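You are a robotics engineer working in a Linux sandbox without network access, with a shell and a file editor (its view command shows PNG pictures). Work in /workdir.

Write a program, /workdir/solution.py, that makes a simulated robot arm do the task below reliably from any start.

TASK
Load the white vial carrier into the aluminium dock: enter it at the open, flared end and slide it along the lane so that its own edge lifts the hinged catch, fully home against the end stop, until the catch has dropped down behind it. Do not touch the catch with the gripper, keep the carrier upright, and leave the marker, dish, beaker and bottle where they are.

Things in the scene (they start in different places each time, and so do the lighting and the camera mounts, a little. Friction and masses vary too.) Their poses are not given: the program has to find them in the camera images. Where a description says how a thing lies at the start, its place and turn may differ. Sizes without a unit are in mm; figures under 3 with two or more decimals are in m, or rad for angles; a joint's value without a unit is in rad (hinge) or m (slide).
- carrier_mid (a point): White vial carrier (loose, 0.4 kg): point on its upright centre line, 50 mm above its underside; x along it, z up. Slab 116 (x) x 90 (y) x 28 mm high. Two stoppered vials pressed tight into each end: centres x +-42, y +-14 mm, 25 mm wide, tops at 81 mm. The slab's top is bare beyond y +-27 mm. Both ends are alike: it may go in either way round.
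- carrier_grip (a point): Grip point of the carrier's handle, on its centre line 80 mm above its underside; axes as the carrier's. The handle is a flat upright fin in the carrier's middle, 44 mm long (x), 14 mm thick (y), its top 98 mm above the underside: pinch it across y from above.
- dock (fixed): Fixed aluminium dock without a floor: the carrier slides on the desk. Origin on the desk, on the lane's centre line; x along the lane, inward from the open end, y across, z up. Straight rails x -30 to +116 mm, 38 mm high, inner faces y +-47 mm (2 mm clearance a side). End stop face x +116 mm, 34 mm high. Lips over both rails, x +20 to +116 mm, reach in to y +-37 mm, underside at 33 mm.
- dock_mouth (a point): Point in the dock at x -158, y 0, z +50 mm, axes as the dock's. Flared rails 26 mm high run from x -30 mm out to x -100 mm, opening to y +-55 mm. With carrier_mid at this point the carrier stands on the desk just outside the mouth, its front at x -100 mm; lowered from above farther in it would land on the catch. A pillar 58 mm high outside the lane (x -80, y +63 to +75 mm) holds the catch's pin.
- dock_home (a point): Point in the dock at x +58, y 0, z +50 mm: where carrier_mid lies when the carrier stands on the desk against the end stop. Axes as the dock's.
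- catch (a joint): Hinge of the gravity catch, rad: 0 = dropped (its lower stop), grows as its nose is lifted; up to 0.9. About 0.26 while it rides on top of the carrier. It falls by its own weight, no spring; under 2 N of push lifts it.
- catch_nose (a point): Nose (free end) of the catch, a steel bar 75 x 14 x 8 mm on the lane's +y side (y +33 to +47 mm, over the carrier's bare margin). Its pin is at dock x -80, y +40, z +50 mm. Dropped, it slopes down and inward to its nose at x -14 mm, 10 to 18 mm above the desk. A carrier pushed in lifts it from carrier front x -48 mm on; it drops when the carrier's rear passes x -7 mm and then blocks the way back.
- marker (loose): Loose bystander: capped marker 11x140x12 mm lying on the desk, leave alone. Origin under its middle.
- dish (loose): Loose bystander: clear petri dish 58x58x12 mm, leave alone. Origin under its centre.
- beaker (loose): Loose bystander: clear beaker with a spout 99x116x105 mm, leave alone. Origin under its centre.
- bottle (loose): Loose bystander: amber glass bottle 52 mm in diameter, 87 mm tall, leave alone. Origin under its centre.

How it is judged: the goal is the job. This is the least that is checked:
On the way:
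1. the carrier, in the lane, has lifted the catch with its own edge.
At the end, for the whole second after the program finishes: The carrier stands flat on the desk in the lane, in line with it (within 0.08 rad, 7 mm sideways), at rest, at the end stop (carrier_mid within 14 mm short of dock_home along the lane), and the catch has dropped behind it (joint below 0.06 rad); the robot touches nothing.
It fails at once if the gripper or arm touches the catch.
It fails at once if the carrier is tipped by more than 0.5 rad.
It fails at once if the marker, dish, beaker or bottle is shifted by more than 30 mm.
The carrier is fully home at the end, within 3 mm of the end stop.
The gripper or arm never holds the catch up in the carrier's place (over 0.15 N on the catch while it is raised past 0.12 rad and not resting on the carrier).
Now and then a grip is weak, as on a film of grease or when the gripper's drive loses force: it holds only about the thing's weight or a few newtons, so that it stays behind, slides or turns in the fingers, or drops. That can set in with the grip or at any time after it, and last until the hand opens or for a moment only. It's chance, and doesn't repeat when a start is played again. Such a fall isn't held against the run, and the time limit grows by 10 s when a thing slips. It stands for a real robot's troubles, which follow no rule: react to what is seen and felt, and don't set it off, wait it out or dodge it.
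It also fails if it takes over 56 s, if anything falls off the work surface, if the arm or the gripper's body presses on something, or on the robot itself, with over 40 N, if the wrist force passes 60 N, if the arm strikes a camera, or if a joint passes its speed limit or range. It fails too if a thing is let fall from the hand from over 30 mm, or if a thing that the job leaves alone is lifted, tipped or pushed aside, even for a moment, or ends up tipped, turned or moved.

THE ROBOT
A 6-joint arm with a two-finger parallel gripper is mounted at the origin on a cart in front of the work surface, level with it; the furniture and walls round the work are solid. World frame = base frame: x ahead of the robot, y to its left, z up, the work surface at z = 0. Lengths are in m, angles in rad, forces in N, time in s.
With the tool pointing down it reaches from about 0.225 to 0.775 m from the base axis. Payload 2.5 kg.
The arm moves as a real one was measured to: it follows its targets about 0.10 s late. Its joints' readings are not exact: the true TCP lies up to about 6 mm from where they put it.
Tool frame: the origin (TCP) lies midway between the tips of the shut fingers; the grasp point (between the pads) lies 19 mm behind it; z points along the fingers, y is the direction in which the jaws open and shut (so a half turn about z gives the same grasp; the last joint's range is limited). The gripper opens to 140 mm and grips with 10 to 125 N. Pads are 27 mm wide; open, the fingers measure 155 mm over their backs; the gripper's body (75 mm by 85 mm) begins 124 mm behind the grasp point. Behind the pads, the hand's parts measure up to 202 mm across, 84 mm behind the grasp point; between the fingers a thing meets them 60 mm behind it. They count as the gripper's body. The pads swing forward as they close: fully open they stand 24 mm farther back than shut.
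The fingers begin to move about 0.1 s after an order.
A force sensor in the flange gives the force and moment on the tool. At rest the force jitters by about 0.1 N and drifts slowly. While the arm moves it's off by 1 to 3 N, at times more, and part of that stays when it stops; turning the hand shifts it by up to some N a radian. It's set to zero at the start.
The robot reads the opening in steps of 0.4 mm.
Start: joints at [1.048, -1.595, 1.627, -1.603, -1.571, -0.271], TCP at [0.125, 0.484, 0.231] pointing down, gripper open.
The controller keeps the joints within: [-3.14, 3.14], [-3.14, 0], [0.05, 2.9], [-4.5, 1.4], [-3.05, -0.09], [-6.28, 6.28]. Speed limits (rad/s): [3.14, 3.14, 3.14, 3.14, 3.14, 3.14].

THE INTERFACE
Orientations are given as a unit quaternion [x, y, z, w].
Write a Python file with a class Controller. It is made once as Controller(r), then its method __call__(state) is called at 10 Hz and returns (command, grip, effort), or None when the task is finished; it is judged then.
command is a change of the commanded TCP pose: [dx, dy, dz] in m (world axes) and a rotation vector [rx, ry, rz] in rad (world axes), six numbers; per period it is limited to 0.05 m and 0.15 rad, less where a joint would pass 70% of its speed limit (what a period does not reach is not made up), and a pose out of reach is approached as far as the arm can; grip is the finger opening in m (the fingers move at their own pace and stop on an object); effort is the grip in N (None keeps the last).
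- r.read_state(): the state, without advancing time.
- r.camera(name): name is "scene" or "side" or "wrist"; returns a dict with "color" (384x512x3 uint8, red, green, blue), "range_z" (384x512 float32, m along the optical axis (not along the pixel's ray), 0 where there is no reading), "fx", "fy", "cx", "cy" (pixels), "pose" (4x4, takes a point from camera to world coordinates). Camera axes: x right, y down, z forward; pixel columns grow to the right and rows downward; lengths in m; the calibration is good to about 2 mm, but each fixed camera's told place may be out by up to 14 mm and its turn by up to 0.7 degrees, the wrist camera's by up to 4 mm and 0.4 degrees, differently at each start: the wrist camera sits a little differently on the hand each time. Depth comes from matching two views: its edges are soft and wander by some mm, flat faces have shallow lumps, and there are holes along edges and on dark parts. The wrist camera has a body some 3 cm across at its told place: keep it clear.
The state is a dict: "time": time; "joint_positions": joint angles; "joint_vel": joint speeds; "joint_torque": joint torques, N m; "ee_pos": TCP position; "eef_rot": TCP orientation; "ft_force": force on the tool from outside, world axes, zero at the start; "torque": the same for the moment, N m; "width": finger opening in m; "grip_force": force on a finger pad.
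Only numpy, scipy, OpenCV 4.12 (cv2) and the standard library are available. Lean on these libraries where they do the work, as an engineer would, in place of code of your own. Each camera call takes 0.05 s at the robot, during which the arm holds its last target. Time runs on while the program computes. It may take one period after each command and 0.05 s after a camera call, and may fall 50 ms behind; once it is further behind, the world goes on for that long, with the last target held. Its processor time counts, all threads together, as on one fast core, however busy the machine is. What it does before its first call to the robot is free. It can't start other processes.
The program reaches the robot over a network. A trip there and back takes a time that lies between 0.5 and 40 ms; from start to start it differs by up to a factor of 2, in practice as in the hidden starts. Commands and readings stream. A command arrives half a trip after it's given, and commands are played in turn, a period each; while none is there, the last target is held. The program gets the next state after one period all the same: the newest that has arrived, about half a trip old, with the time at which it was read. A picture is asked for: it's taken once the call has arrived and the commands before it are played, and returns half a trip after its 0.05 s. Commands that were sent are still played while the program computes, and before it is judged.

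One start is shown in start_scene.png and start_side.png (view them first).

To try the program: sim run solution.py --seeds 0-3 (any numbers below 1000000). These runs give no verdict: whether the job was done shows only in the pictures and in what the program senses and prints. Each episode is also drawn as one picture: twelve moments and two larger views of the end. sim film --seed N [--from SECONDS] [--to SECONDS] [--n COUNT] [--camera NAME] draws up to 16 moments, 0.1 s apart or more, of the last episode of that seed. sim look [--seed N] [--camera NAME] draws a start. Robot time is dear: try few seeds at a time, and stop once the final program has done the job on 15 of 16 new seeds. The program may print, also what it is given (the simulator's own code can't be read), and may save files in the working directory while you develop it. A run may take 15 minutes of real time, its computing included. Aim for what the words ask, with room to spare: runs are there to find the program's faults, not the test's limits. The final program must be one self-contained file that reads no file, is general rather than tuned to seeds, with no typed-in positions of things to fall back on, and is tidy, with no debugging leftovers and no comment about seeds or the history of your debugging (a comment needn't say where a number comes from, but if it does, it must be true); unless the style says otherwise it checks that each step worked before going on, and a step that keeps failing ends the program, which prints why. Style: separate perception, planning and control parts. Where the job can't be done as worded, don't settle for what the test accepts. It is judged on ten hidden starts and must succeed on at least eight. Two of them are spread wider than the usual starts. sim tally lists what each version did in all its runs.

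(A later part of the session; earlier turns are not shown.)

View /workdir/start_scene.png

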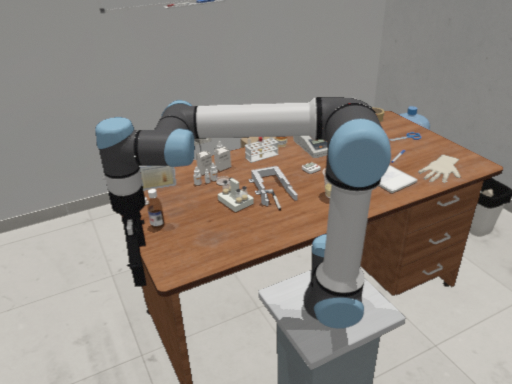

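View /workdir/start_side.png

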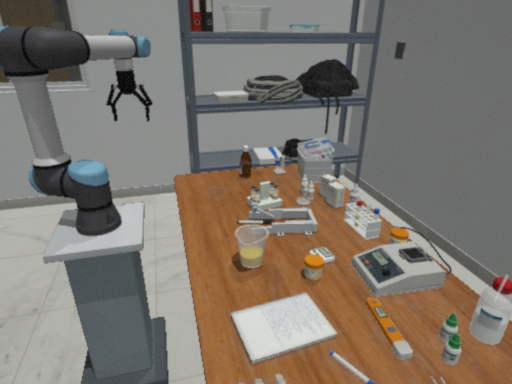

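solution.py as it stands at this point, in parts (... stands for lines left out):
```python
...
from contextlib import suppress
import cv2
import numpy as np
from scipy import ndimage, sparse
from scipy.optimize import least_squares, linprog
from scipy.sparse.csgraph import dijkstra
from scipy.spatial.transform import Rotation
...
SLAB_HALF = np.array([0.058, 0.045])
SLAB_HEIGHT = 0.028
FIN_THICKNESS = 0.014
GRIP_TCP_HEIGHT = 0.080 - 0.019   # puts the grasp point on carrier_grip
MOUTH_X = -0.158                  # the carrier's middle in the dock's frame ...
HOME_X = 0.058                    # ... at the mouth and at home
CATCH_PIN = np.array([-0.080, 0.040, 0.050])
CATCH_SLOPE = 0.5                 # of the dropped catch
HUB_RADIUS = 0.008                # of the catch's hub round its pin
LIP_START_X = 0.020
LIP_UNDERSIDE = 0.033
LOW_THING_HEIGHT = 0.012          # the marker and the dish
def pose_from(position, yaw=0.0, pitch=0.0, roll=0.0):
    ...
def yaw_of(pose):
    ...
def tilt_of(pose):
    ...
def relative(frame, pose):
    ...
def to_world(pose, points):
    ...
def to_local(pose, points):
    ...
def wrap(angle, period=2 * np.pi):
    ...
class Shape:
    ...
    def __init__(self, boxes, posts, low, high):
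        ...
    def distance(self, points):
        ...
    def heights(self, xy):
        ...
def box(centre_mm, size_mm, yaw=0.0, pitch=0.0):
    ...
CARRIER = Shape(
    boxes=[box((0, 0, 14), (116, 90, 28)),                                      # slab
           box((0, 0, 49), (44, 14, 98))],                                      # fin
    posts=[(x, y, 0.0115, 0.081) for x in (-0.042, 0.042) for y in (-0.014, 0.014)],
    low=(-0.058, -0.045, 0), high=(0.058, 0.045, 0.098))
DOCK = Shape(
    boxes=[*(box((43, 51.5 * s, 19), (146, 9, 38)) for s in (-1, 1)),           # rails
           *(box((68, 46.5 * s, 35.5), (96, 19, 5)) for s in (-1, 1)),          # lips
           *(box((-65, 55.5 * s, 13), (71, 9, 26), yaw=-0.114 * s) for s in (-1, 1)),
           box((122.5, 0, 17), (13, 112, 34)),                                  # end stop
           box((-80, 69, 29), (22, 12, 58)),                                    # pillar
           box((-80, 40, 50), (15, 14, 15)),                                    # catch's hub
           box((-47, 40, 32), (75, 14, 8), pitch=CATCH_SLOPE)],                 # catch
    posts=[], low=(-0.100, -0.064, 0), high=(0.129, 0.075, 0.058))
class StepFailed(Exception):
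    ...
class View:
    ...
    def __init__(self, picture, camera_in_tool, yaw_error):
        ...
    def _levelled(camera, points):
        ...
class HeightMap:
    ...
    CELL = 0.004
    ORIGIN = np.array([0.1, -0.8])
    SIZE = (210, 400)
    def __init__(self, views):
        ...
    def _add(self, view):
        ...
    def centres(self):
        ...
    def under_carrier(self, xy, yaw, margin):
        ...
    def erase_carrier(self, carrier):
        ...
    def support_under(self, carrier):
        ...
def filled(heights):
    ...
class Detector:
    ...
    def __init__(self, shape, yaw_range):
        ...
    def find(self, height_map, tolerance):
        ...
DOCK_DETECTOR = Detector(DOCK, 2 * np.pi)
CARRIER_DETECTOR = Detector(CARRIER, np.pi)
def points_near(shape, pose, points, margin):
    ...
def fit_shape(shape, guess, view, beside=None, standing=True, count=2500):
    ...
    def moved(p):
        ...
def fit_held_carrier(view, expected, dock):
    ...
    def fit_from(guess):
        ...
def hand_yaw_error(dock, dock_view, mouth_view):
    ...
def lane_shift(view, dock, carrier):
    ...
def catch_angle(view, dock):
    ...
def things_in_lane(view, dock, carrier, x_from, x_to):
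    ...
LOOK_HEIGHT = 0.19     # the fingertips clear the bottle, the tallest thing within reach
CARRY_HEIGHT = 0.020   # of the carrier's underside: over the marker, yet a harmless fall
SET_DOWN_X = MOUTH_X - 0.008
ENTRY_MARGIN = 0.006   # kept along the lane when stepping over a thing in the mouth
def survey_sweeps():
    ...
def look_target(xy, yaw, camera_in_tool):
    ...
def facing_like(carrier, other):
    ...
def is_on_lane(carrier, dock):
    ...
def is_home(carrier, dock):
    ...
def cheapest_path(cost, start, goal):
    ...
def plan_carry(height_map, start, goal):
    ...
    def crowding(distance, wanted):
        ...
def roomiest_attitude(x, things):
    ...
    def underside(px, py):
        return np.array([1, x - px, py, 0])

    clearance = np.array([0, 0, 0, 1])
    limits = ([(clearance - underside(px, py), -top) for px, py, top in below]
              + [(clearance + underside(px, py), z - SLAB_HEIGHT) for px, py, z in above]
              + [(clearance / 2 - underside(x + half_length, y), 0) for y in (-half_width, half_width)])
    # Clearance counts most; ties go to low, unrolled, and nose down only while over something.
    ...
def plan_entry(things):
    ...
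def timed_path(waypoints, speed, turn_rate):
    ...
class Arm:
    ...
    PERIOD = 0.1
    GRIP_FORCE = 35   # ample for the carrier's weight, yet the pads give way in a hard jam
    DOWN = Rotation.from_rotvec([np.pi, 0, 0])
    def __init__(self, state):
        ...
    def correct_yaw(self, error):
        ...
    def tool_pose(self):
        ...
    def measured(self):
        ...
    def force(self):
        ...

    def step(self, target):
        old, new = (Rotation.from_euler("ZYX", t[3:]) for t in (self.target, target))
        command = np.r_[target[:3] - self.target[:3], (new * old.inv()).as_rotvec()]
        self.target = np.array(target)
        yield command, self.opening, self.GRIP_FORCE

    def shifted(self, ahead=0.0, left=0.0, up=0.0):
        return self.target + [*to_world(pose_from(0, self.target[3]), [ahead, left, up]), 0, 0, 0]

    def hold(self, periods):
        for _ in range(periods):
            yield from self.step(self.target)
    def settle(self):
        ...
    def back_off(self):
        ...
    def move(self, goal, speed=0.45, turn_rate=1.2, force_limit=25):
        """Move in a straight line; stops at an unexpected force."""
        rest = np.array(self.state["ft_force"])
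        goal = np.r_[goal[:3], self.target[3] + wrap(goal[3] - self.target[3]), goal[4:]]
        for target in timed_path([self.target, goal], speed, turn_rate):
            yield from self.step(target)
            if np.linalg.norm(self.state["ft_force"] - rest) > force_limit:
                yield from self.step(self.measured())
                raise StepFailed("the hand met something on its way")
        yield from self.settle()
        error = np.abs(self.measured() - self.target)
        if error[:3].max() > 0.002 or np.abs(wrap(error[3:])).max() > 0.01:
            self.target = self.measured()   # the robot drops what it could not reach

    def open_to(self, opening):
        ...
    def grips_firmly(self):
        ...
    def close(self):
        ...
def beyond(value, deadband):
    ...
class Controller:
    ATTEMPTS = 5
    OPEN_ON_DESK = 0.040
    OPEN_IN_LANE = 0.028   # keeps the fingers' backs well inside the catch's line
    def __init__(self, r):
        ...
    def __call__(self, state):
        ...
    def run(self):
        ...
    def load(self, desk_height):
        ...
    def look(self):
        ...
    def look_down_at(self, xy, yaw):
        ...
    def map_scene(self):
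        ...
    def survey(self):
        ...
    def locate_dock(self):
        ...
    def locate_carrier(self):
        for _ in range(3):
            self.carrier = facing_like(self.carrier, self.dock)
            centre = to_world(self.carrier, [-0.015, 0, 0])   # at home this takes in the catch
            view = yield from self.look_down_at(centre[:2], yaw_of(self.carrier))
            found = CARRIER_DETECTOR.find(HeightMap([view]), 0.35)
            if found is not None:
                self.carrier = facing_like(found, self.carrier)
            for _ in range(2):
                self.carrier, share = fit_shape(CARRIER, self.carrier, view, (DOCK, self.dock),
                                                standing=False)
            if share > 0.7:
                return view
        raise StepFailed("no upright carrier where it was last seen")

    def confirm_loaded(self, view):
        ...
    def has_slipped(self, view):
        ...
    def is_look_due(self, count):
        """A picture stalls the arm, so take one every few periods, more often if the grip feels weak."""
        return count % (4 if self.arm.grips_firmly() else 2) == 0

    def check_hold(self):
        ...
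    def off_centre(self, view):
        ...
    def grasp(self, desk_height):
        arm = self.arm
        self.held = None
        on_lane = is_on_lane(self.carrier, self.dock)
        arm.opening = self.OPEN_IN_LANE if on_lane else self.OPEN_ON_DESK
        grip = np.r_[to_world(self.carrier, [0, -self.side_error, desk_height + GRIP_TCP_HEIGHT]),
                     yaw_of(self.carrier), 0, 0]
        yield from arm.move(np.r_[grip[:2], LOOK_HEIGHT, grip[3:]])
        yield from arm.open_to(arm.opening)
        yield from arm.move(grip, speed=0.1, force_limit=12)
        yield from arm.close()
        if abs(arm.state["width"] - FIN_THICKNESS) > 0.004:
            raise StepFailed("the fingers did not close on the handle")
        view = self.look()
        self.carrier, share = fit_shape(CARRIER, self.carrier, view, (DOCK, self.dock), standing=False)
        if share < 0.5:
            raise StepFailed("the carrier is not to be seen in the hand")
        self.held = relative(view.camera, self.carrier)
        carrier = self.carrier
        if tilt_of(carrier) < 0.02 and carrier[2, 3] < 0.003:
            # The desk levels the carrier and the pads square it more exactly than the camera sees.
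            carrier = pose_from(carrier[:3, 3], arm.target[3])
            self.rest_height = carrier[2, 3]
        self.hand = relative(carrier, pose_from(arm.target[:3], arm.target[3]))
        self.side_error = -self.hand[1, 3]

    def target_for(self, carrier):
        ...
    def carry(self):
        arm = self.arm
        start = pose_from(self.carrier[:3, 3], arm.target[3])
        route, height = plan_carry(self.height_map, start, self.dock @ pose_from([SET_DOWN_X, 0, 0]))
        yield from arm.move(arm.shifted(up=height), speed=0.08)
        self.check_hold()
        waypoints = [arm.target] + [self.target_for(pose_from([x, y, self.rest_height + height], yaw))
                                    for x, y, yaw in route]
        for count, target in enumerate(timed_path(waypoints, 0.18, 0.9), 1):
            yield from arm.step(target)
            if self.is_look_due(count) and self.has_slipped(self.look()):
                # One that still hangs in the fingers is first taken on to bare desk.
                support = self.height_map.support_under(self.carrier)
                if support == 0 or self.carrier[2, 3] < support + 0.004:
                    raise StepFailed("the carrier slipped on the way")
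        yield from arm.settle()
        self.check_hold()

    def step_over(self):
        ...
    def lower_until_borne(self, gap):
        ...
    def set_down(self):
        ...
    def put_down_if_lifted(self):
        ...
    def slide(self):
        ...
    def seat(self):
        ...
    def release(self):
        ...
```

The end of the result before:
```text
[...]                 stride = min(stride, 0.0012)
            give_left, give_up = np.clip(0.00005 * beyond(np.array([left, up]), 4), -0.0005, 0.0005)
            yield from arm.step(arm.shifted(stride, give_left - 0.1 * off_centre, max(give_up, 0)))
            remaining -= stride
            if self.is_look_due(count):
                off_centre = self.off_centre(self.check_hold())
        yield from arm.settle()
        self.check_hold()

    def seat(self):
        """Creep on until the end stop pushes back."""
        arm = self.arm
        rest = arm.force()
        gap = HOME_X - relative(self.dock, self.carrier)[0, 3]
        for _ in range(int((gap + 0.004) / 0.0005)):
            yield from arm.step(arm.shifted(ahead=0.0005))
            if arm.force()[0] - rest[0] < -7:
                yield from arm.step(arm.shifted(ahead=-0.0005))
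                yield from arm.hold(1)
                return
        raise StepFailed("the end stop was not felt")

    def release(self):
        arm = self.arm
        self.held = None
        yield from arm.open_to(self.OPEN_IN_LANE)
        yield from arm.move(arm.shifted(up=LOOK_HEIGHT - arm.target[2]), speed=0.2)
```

```bash
cd /workdir; head -8 ed.py > ed2.py; cat >> ed2.py <<'E'
rep('''        for count, target in enumerate(timed_path(waypoints, 0.18, 0.9), 1):
            yield from arm.step(target)
''','''        rest = np.array(arm.state["ft_force"])
        for count, target in enumerate(timed_path(waypoints, 0.18, 0.9), 1):
            yield from arm.guarded_step(target, rest, 20)
''')
rep('''            yield from self.step(target)
            if np.linalg.norm(self.state["ft_force"] - rest) > force_limit:
                yield from self.step(self.measured())
                raise StepFailed("the hand met something on its way")
''','''            yield from self.guarded_step(target, rest, force_limit)
''')
rep('''    def shifted(self''','''    def guarded_step(self, target, rest_force, force_limit):
        yield from self.step(target)
        if np.linalg.norm(self.state["ft_force"] - rest_force) > force_limit:
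            yield from self.step(self.measured())
            raise StepFailed("the hand met something on its way")

    def shifted(self''')
rep('''              + [(clearance / 2 - underside(x + half_length, y), 0) for y in (-half_width, half_width)])''','''              + [(clearance / 2 - underside(x + half_length, y), 0)
                 for y in (-half_width, half_width)])''')
rep("so take one every few periods, more often if the grip feels weak.","so look every few periods, more often if the grip is weak.")
rep("fit_shape(CARRIER, self.carrier, view, (DOCK, self.dock), standing=False)","fit_shape(CARRIER, self.carrier, view, (DOCK, self.dock),\n                                        standing=False)")
open('solution.py','w').write(s)
E
python3 ed2.py; sim run solution.py --seeds 100-107
```

```text
seed 100: ran (37.28 s, 0.89 s of it while the program computed)
  peaks (forces smoothed over 0.04 s; joint_speed as a share of its limit): {'wrist_N': 12.01, 'joint_speed': 0.31}
  printed:
    Done: gap to the end stop -0.3 mm, catch at -0.001 rad.
seed 101: ran (34.06 s, 0.92 s of it while the program computed)
  peaks (forces smoothed over 0.04 s; joint_speed as a share of its limit): {'wrist_N': 14.67, 'joint_speed': 0.45}
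  printed:
    Done: gap to the end stop -0.0 mm, catch at -0.001 rad.
seed 102: ran (36.73 s, 0.83 s of it while the program computed)
  peaks (forces smoothed over 0.04 s; joint_speed as a share of its limit): {'wrist_N': 14.19, 'joint_speed': 0.4}
  printed:
    Done: gap to the end stop -0.7 mm, catch at 0.008 rad.
seed 103: ran (36.32 s, 0.82 s of it while the program computed)
  peaks (forces smoothed over 0.04 s; joint_speed as a share of its limit): {'wrist_N': 16.16, 'joint_speed': 0.46}
  printed:
    Done: gap to the end stop -0.0 mm, catch at 0.007 rad.
seed 104: ran (33.66 s, 0.82 s of it while the program computed)
  peaks (forces smoothed over 0.04 s; joint_speed as a share of its limit): {'wrist_N': 15.74, 'joint_speed': 0.29}
  printed:
    Done: gap to the end stop -1.1 mm, catch at 0.006 rad.
seed 105: ran (35.43 s, 0.86 s of it while the program computed)
  peaks (forces smoothed over 0.04 s; joint_speed as a share of its limit): {'wrist_N': 11.23, 'joint_speed': 0.44}
  printed:
    Done: gap to the end stop -0.1 mm, catch at 0.002 rad.
seed 106: ran (9.4 s, 0.73 s of it while the program computed)
  peaks (forces smoothed over 0.04 s; joint_speed as a share of its limit): {'wrist_N': 2.19, 'joint_speed': 0.28}
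  printed:
    Giving up: a thing that must be left alone lies too far in the lane to get past.
seed 107: ran (34.18 s, 0.85 s of it while the program computed)
  peaks (forces smoothed over 0.04 s; joint_speed as a share of its limit): {'wrist_N': 13.13, 'joint_speed': 0.28}
  printed:
    Done: gap to the end stop 0.0 mm, catch at -0.001 rad.
seed 100 drawn, picture: /workdir/pics/film_29_100.png
seed 101 drawn, picture: /workdir/pics/film_29_101.png
seed 102 drawn, picture: /workdir/pics/film_29_102.png
seed 103 drawn, picture: /workdir/pics/film_29_103.png
seed 104 drawn, picture: /workdir/pics/film_29_104.png
seed 105 drawn, picture: /workdir/pics/film_29_105.png
seed 106 drawn, picture: /workdir/pics/film_29_106.png
seed 107 drawn, picture: /workdir/pics/film_29_107.png
8 run
```

```bash
cd /workdir; sim run solution.py --seeds 108-115 | grep -v drawn; python3 -c "
import cv2,numpy as np,glob
ims=[]
for s in range(100,116):
    i=cv2.imread(glob.glob(f'pics/film_*_{s}.png')[0])[675:1075,80:520].copy();cv2.putText(i,str(s),(5,30),0,1,(0,255,0),2);ims.append(i)
cv2.imwrite('m.png',np.vstack([np.hstack(ims[i:i+4]) for i in range(0,16,4)]))"
```

View /workdir/m.png

```text
seed 108: ran (9.52 s, 0.7 s of it while the program computed)
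  peaks (forces smoothed over 0.04 s; joint_speed as a share of its limit): {'wrist_N': 2.13, 'joint_speed': 0.3}
  printed:
    Giving up: a thing that must be left alone lies too far in the lane to get past.
seed 109: ran (35.23 s, 0.82 s of it while the program computed)
  peaks (forces smoothed over 0.04 s; joint_speed as a share of its limit): {'wrist_N': 5.65, 'joint_speed': 0.49}
  printed:
    Letting go to look again: the end stop was not felt.
    Done: gap to the end stop 0.6 mm, catch at -0.004 rad.
seed 110: ran (34.38 s, 0.86 s of it while the program computed)
  peaks (forces smoothed over 0.04 s; joint_speed as a share of its limit): {'wrist_N': 11.77, 'joint_speed': 0.48}
  printed:
    Done: gap to the end stop 0.3 mm, catch at -0.001 rad.
seed 111: ran (36.36 s, 0.86 s of it while the program computed)
  peaks (forces smoothed over 0.04 s; joint_speed as a share of its limit): {'wrist_N': 15.01, 'joint_speed': 0.29}
  printed:
    Done: gap to the end stop 0.2 mm, catch at -0.002 rad.
seed 112: ran (42.38 s, 1.0 s of it while the program computed)
  peaks (forces smoothed over 0.04 s; joint_speed as a share of its limit): {'wrist_N': 12.0, 'joint_speed': 0.39}
  printed:
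    Letting go to look again: the carrier slipped in the fingers.
    Done: gap to the end stop -0.1 mm, catch at 0.002 rad.
seed 113: ran (36.2 s, 0.8 s of it while the program computed)
  peaks (forces smoothed over 0.04 s; joint_speed as a share of its limit): {'wrist_N': 13.6, 'joint_speed': 0.4}
  printed:
    Done: gap to the end stop -0.0 mm, catch at -0.002 rad.
seed 114: ran (35.2 s, 0.9 s of it while the program computed)
  peaks (forces smoothed over 0.04 s; joint_speed as a share of its limit): {'wrist_N': 14.74, 'joint_speed': 0.28}
  printed:
    Done: gap to the end stop 0.0 mm, catch at -0.003 rad.
seed 115: ran (41.08 s, 1.03 s of it while the program computed)
  peaks (forces smoothed over 0.04 s; joint_speed as a share of its limit): {'wrist_N': 12.3, 'joint_speed': 0.35}
  printed:
    Letting go to look again: the carrier slipped in the fingers.
    Done: gap to the end stop -0.2 mm, catch at 0.005 rad.
8 run
```

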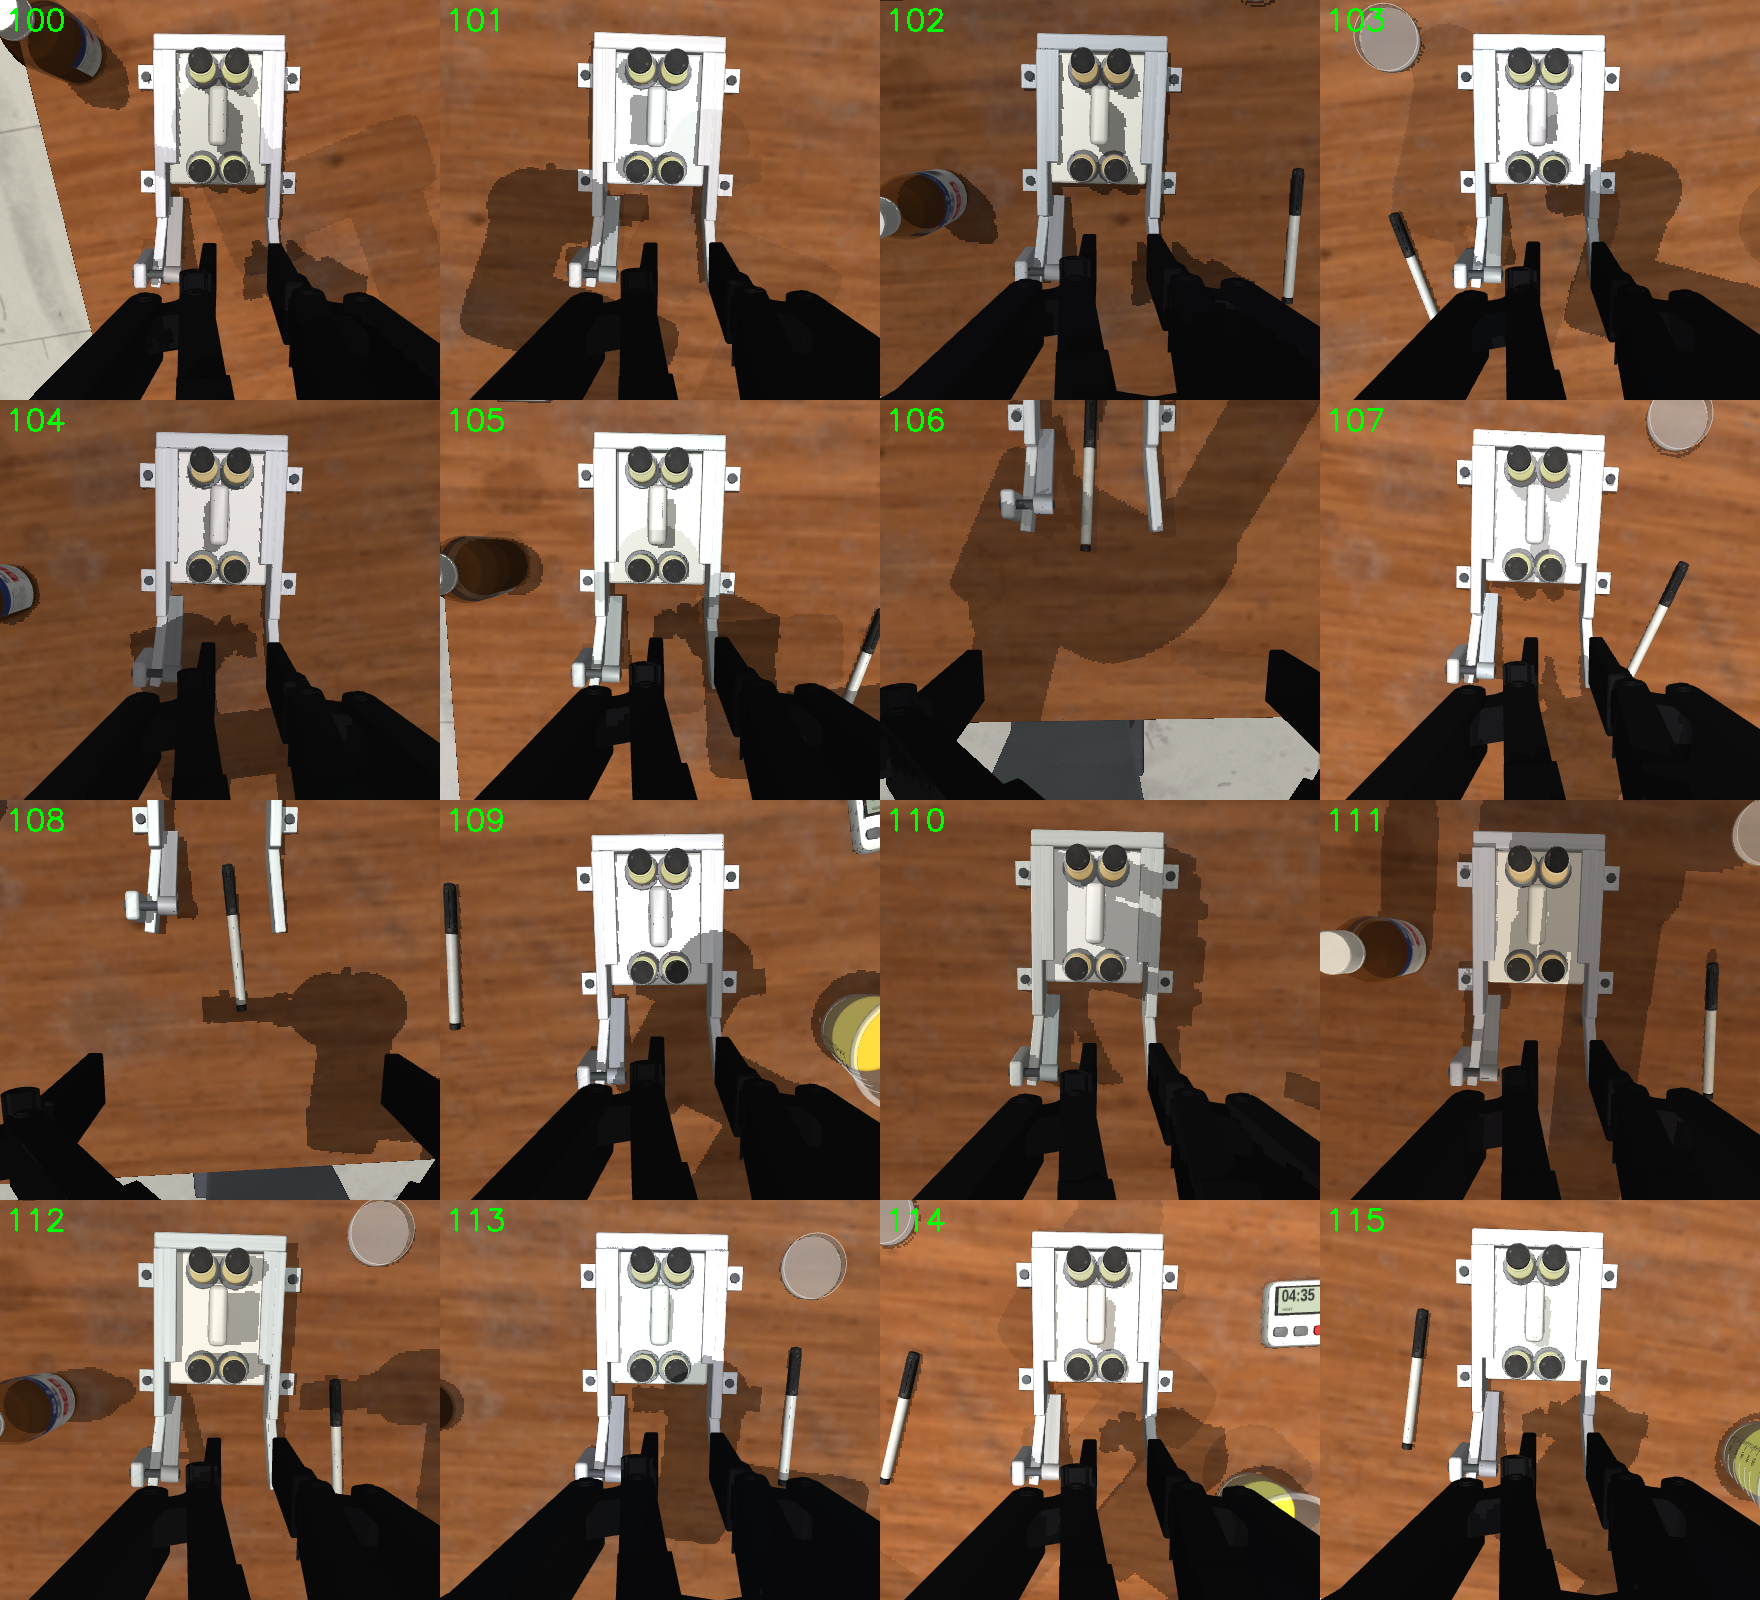

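```bash
cd /workdir; rm -f parts.txt; for s in 100 101 102 103 104 105 107 109 110 111 112 113 114 115; do echo $s $(sim film --seed $s --n 2 --camera side | cut -d' ' -f2) >> parts.txt; done; python3 -c "
import cv2,numpy as np
ims=[]
for l in open('parts.txt'):
    s,f=l.split();i=cv2.imread(f);a,b=i[160:340,190:420],i[160:340,790:1020]
    g=lambda x:cv2.cvtColor(x,cv2.COLOR_BGR2GRAY)
    o=cv2.resize(np.dstack([g(a),g(a),g(b)]),None,fx=2.1,fy=2.1,interpolation=2);cv2.putText(o,s,(5,30),0,1,(0,255,0),2);ims.append(o)
ims+=[0*o]*2
cv2.imwrite('m.png',np.vstack([np.hstack(ims[i:i+4]) for i in range(0,16,4)]))"; sim tally; grep -n -i -e dbg -e seed -e 'open(' solution.py
```

View /workdir/m.png

```text
version 1, collect.py: 1 runs, on seeds 1; peak wrist force 1 N, highest fall 0 mm, largest shift of a thing to be left alone 0 mm
version 2, collect.py: 1 runs, on seeds 1; peak wrist force 2 N, highest fall 0 mm, largest shift of a thing to be left alone 0 mm
version 3, dev.py: 1 runs, on seeds 1; peak wrist force 14 N, highest fall 0 mm, largest shift of a thing to be left alone 0 mm
version 4, dev.py: 4 runs, on seeds 2-5; peak wrist force 61 N, highest fall 0 mm, largest shift of a thing to be left alone 36 mm
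version 5, dev.py: 5 runs, on seeds 4,6-7,10,39; peak wrist force 15 N, highest fall 0 mm, largest shift of a thing to be left alone 0 mm
version 6, dev.py: 6 runs, on seeds 11-16; peak wrist force 14 N, highest fall 0 mm, largest shift of a thing to be left alone 0 mm
version 7, devi.py: 1 runs, on seeds 12; peak wrist force 13 N, highest fall 4 mm, largest shift of a thing to be left alone 0 mm
version 8, devi.py: 1 runs, on seeds 13; peak wrist force 14 N, highest fall 0 mm, largest shift of a thing to be left alone 0 mm
version 9, devi.py: 1 runs, on seeds 10; peak wrist force 20 N, highest fall 1 mm, largest shift of a thing to be left alone 1 mm
version 10, solution.py as it stands: 16 runs, on seeds 100-115; peak wrist force 16 N, highest fall 0 mm, largest shift of a thing to be left alone 0 mm
```

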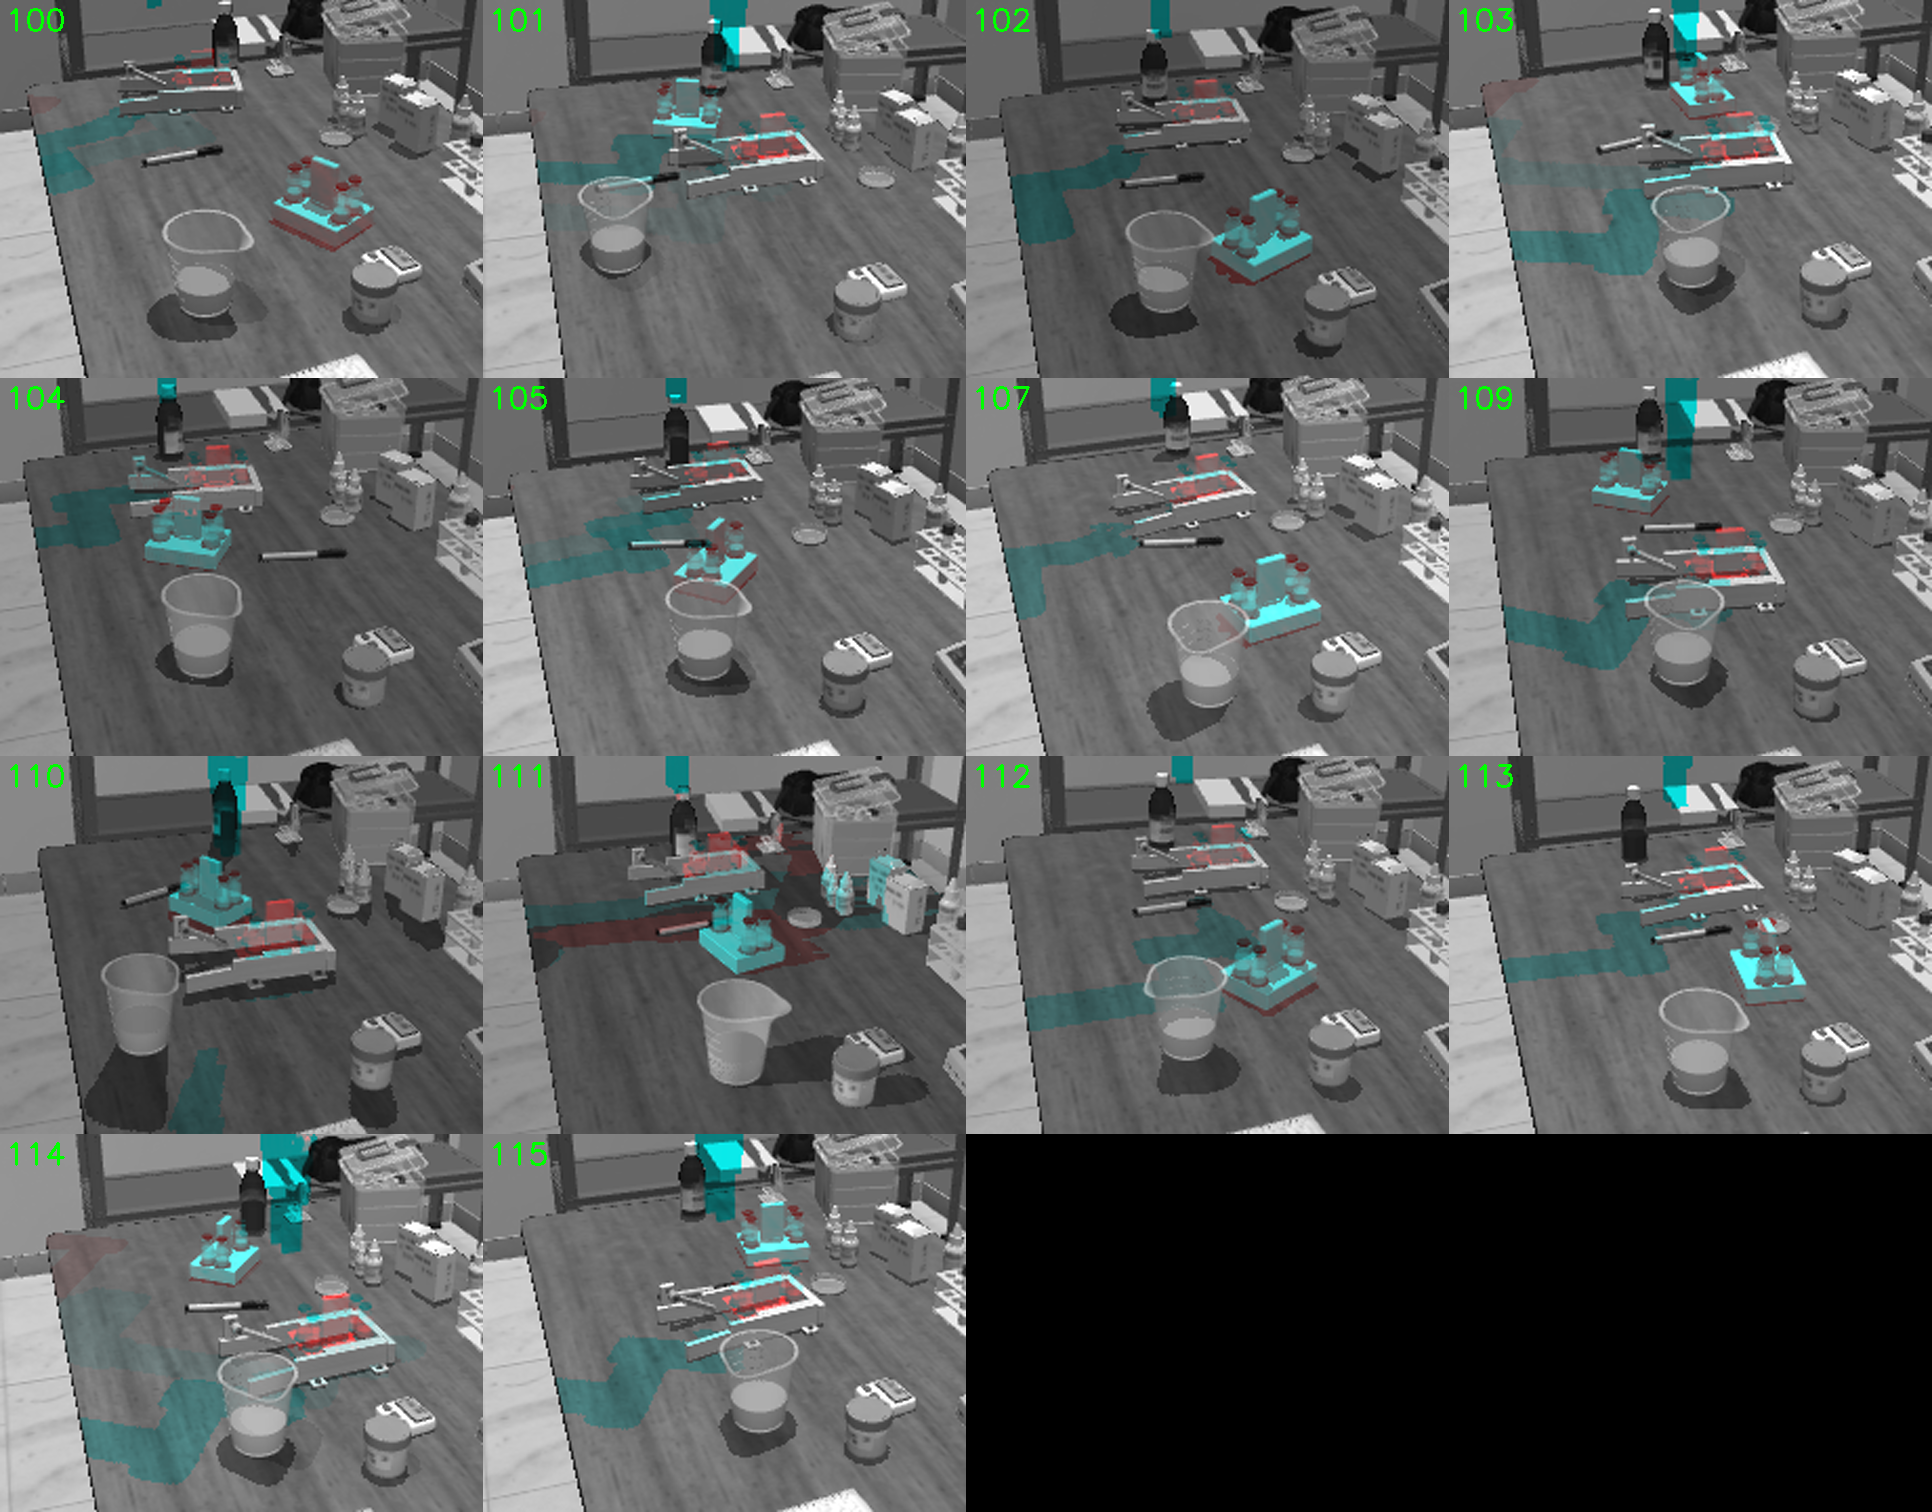

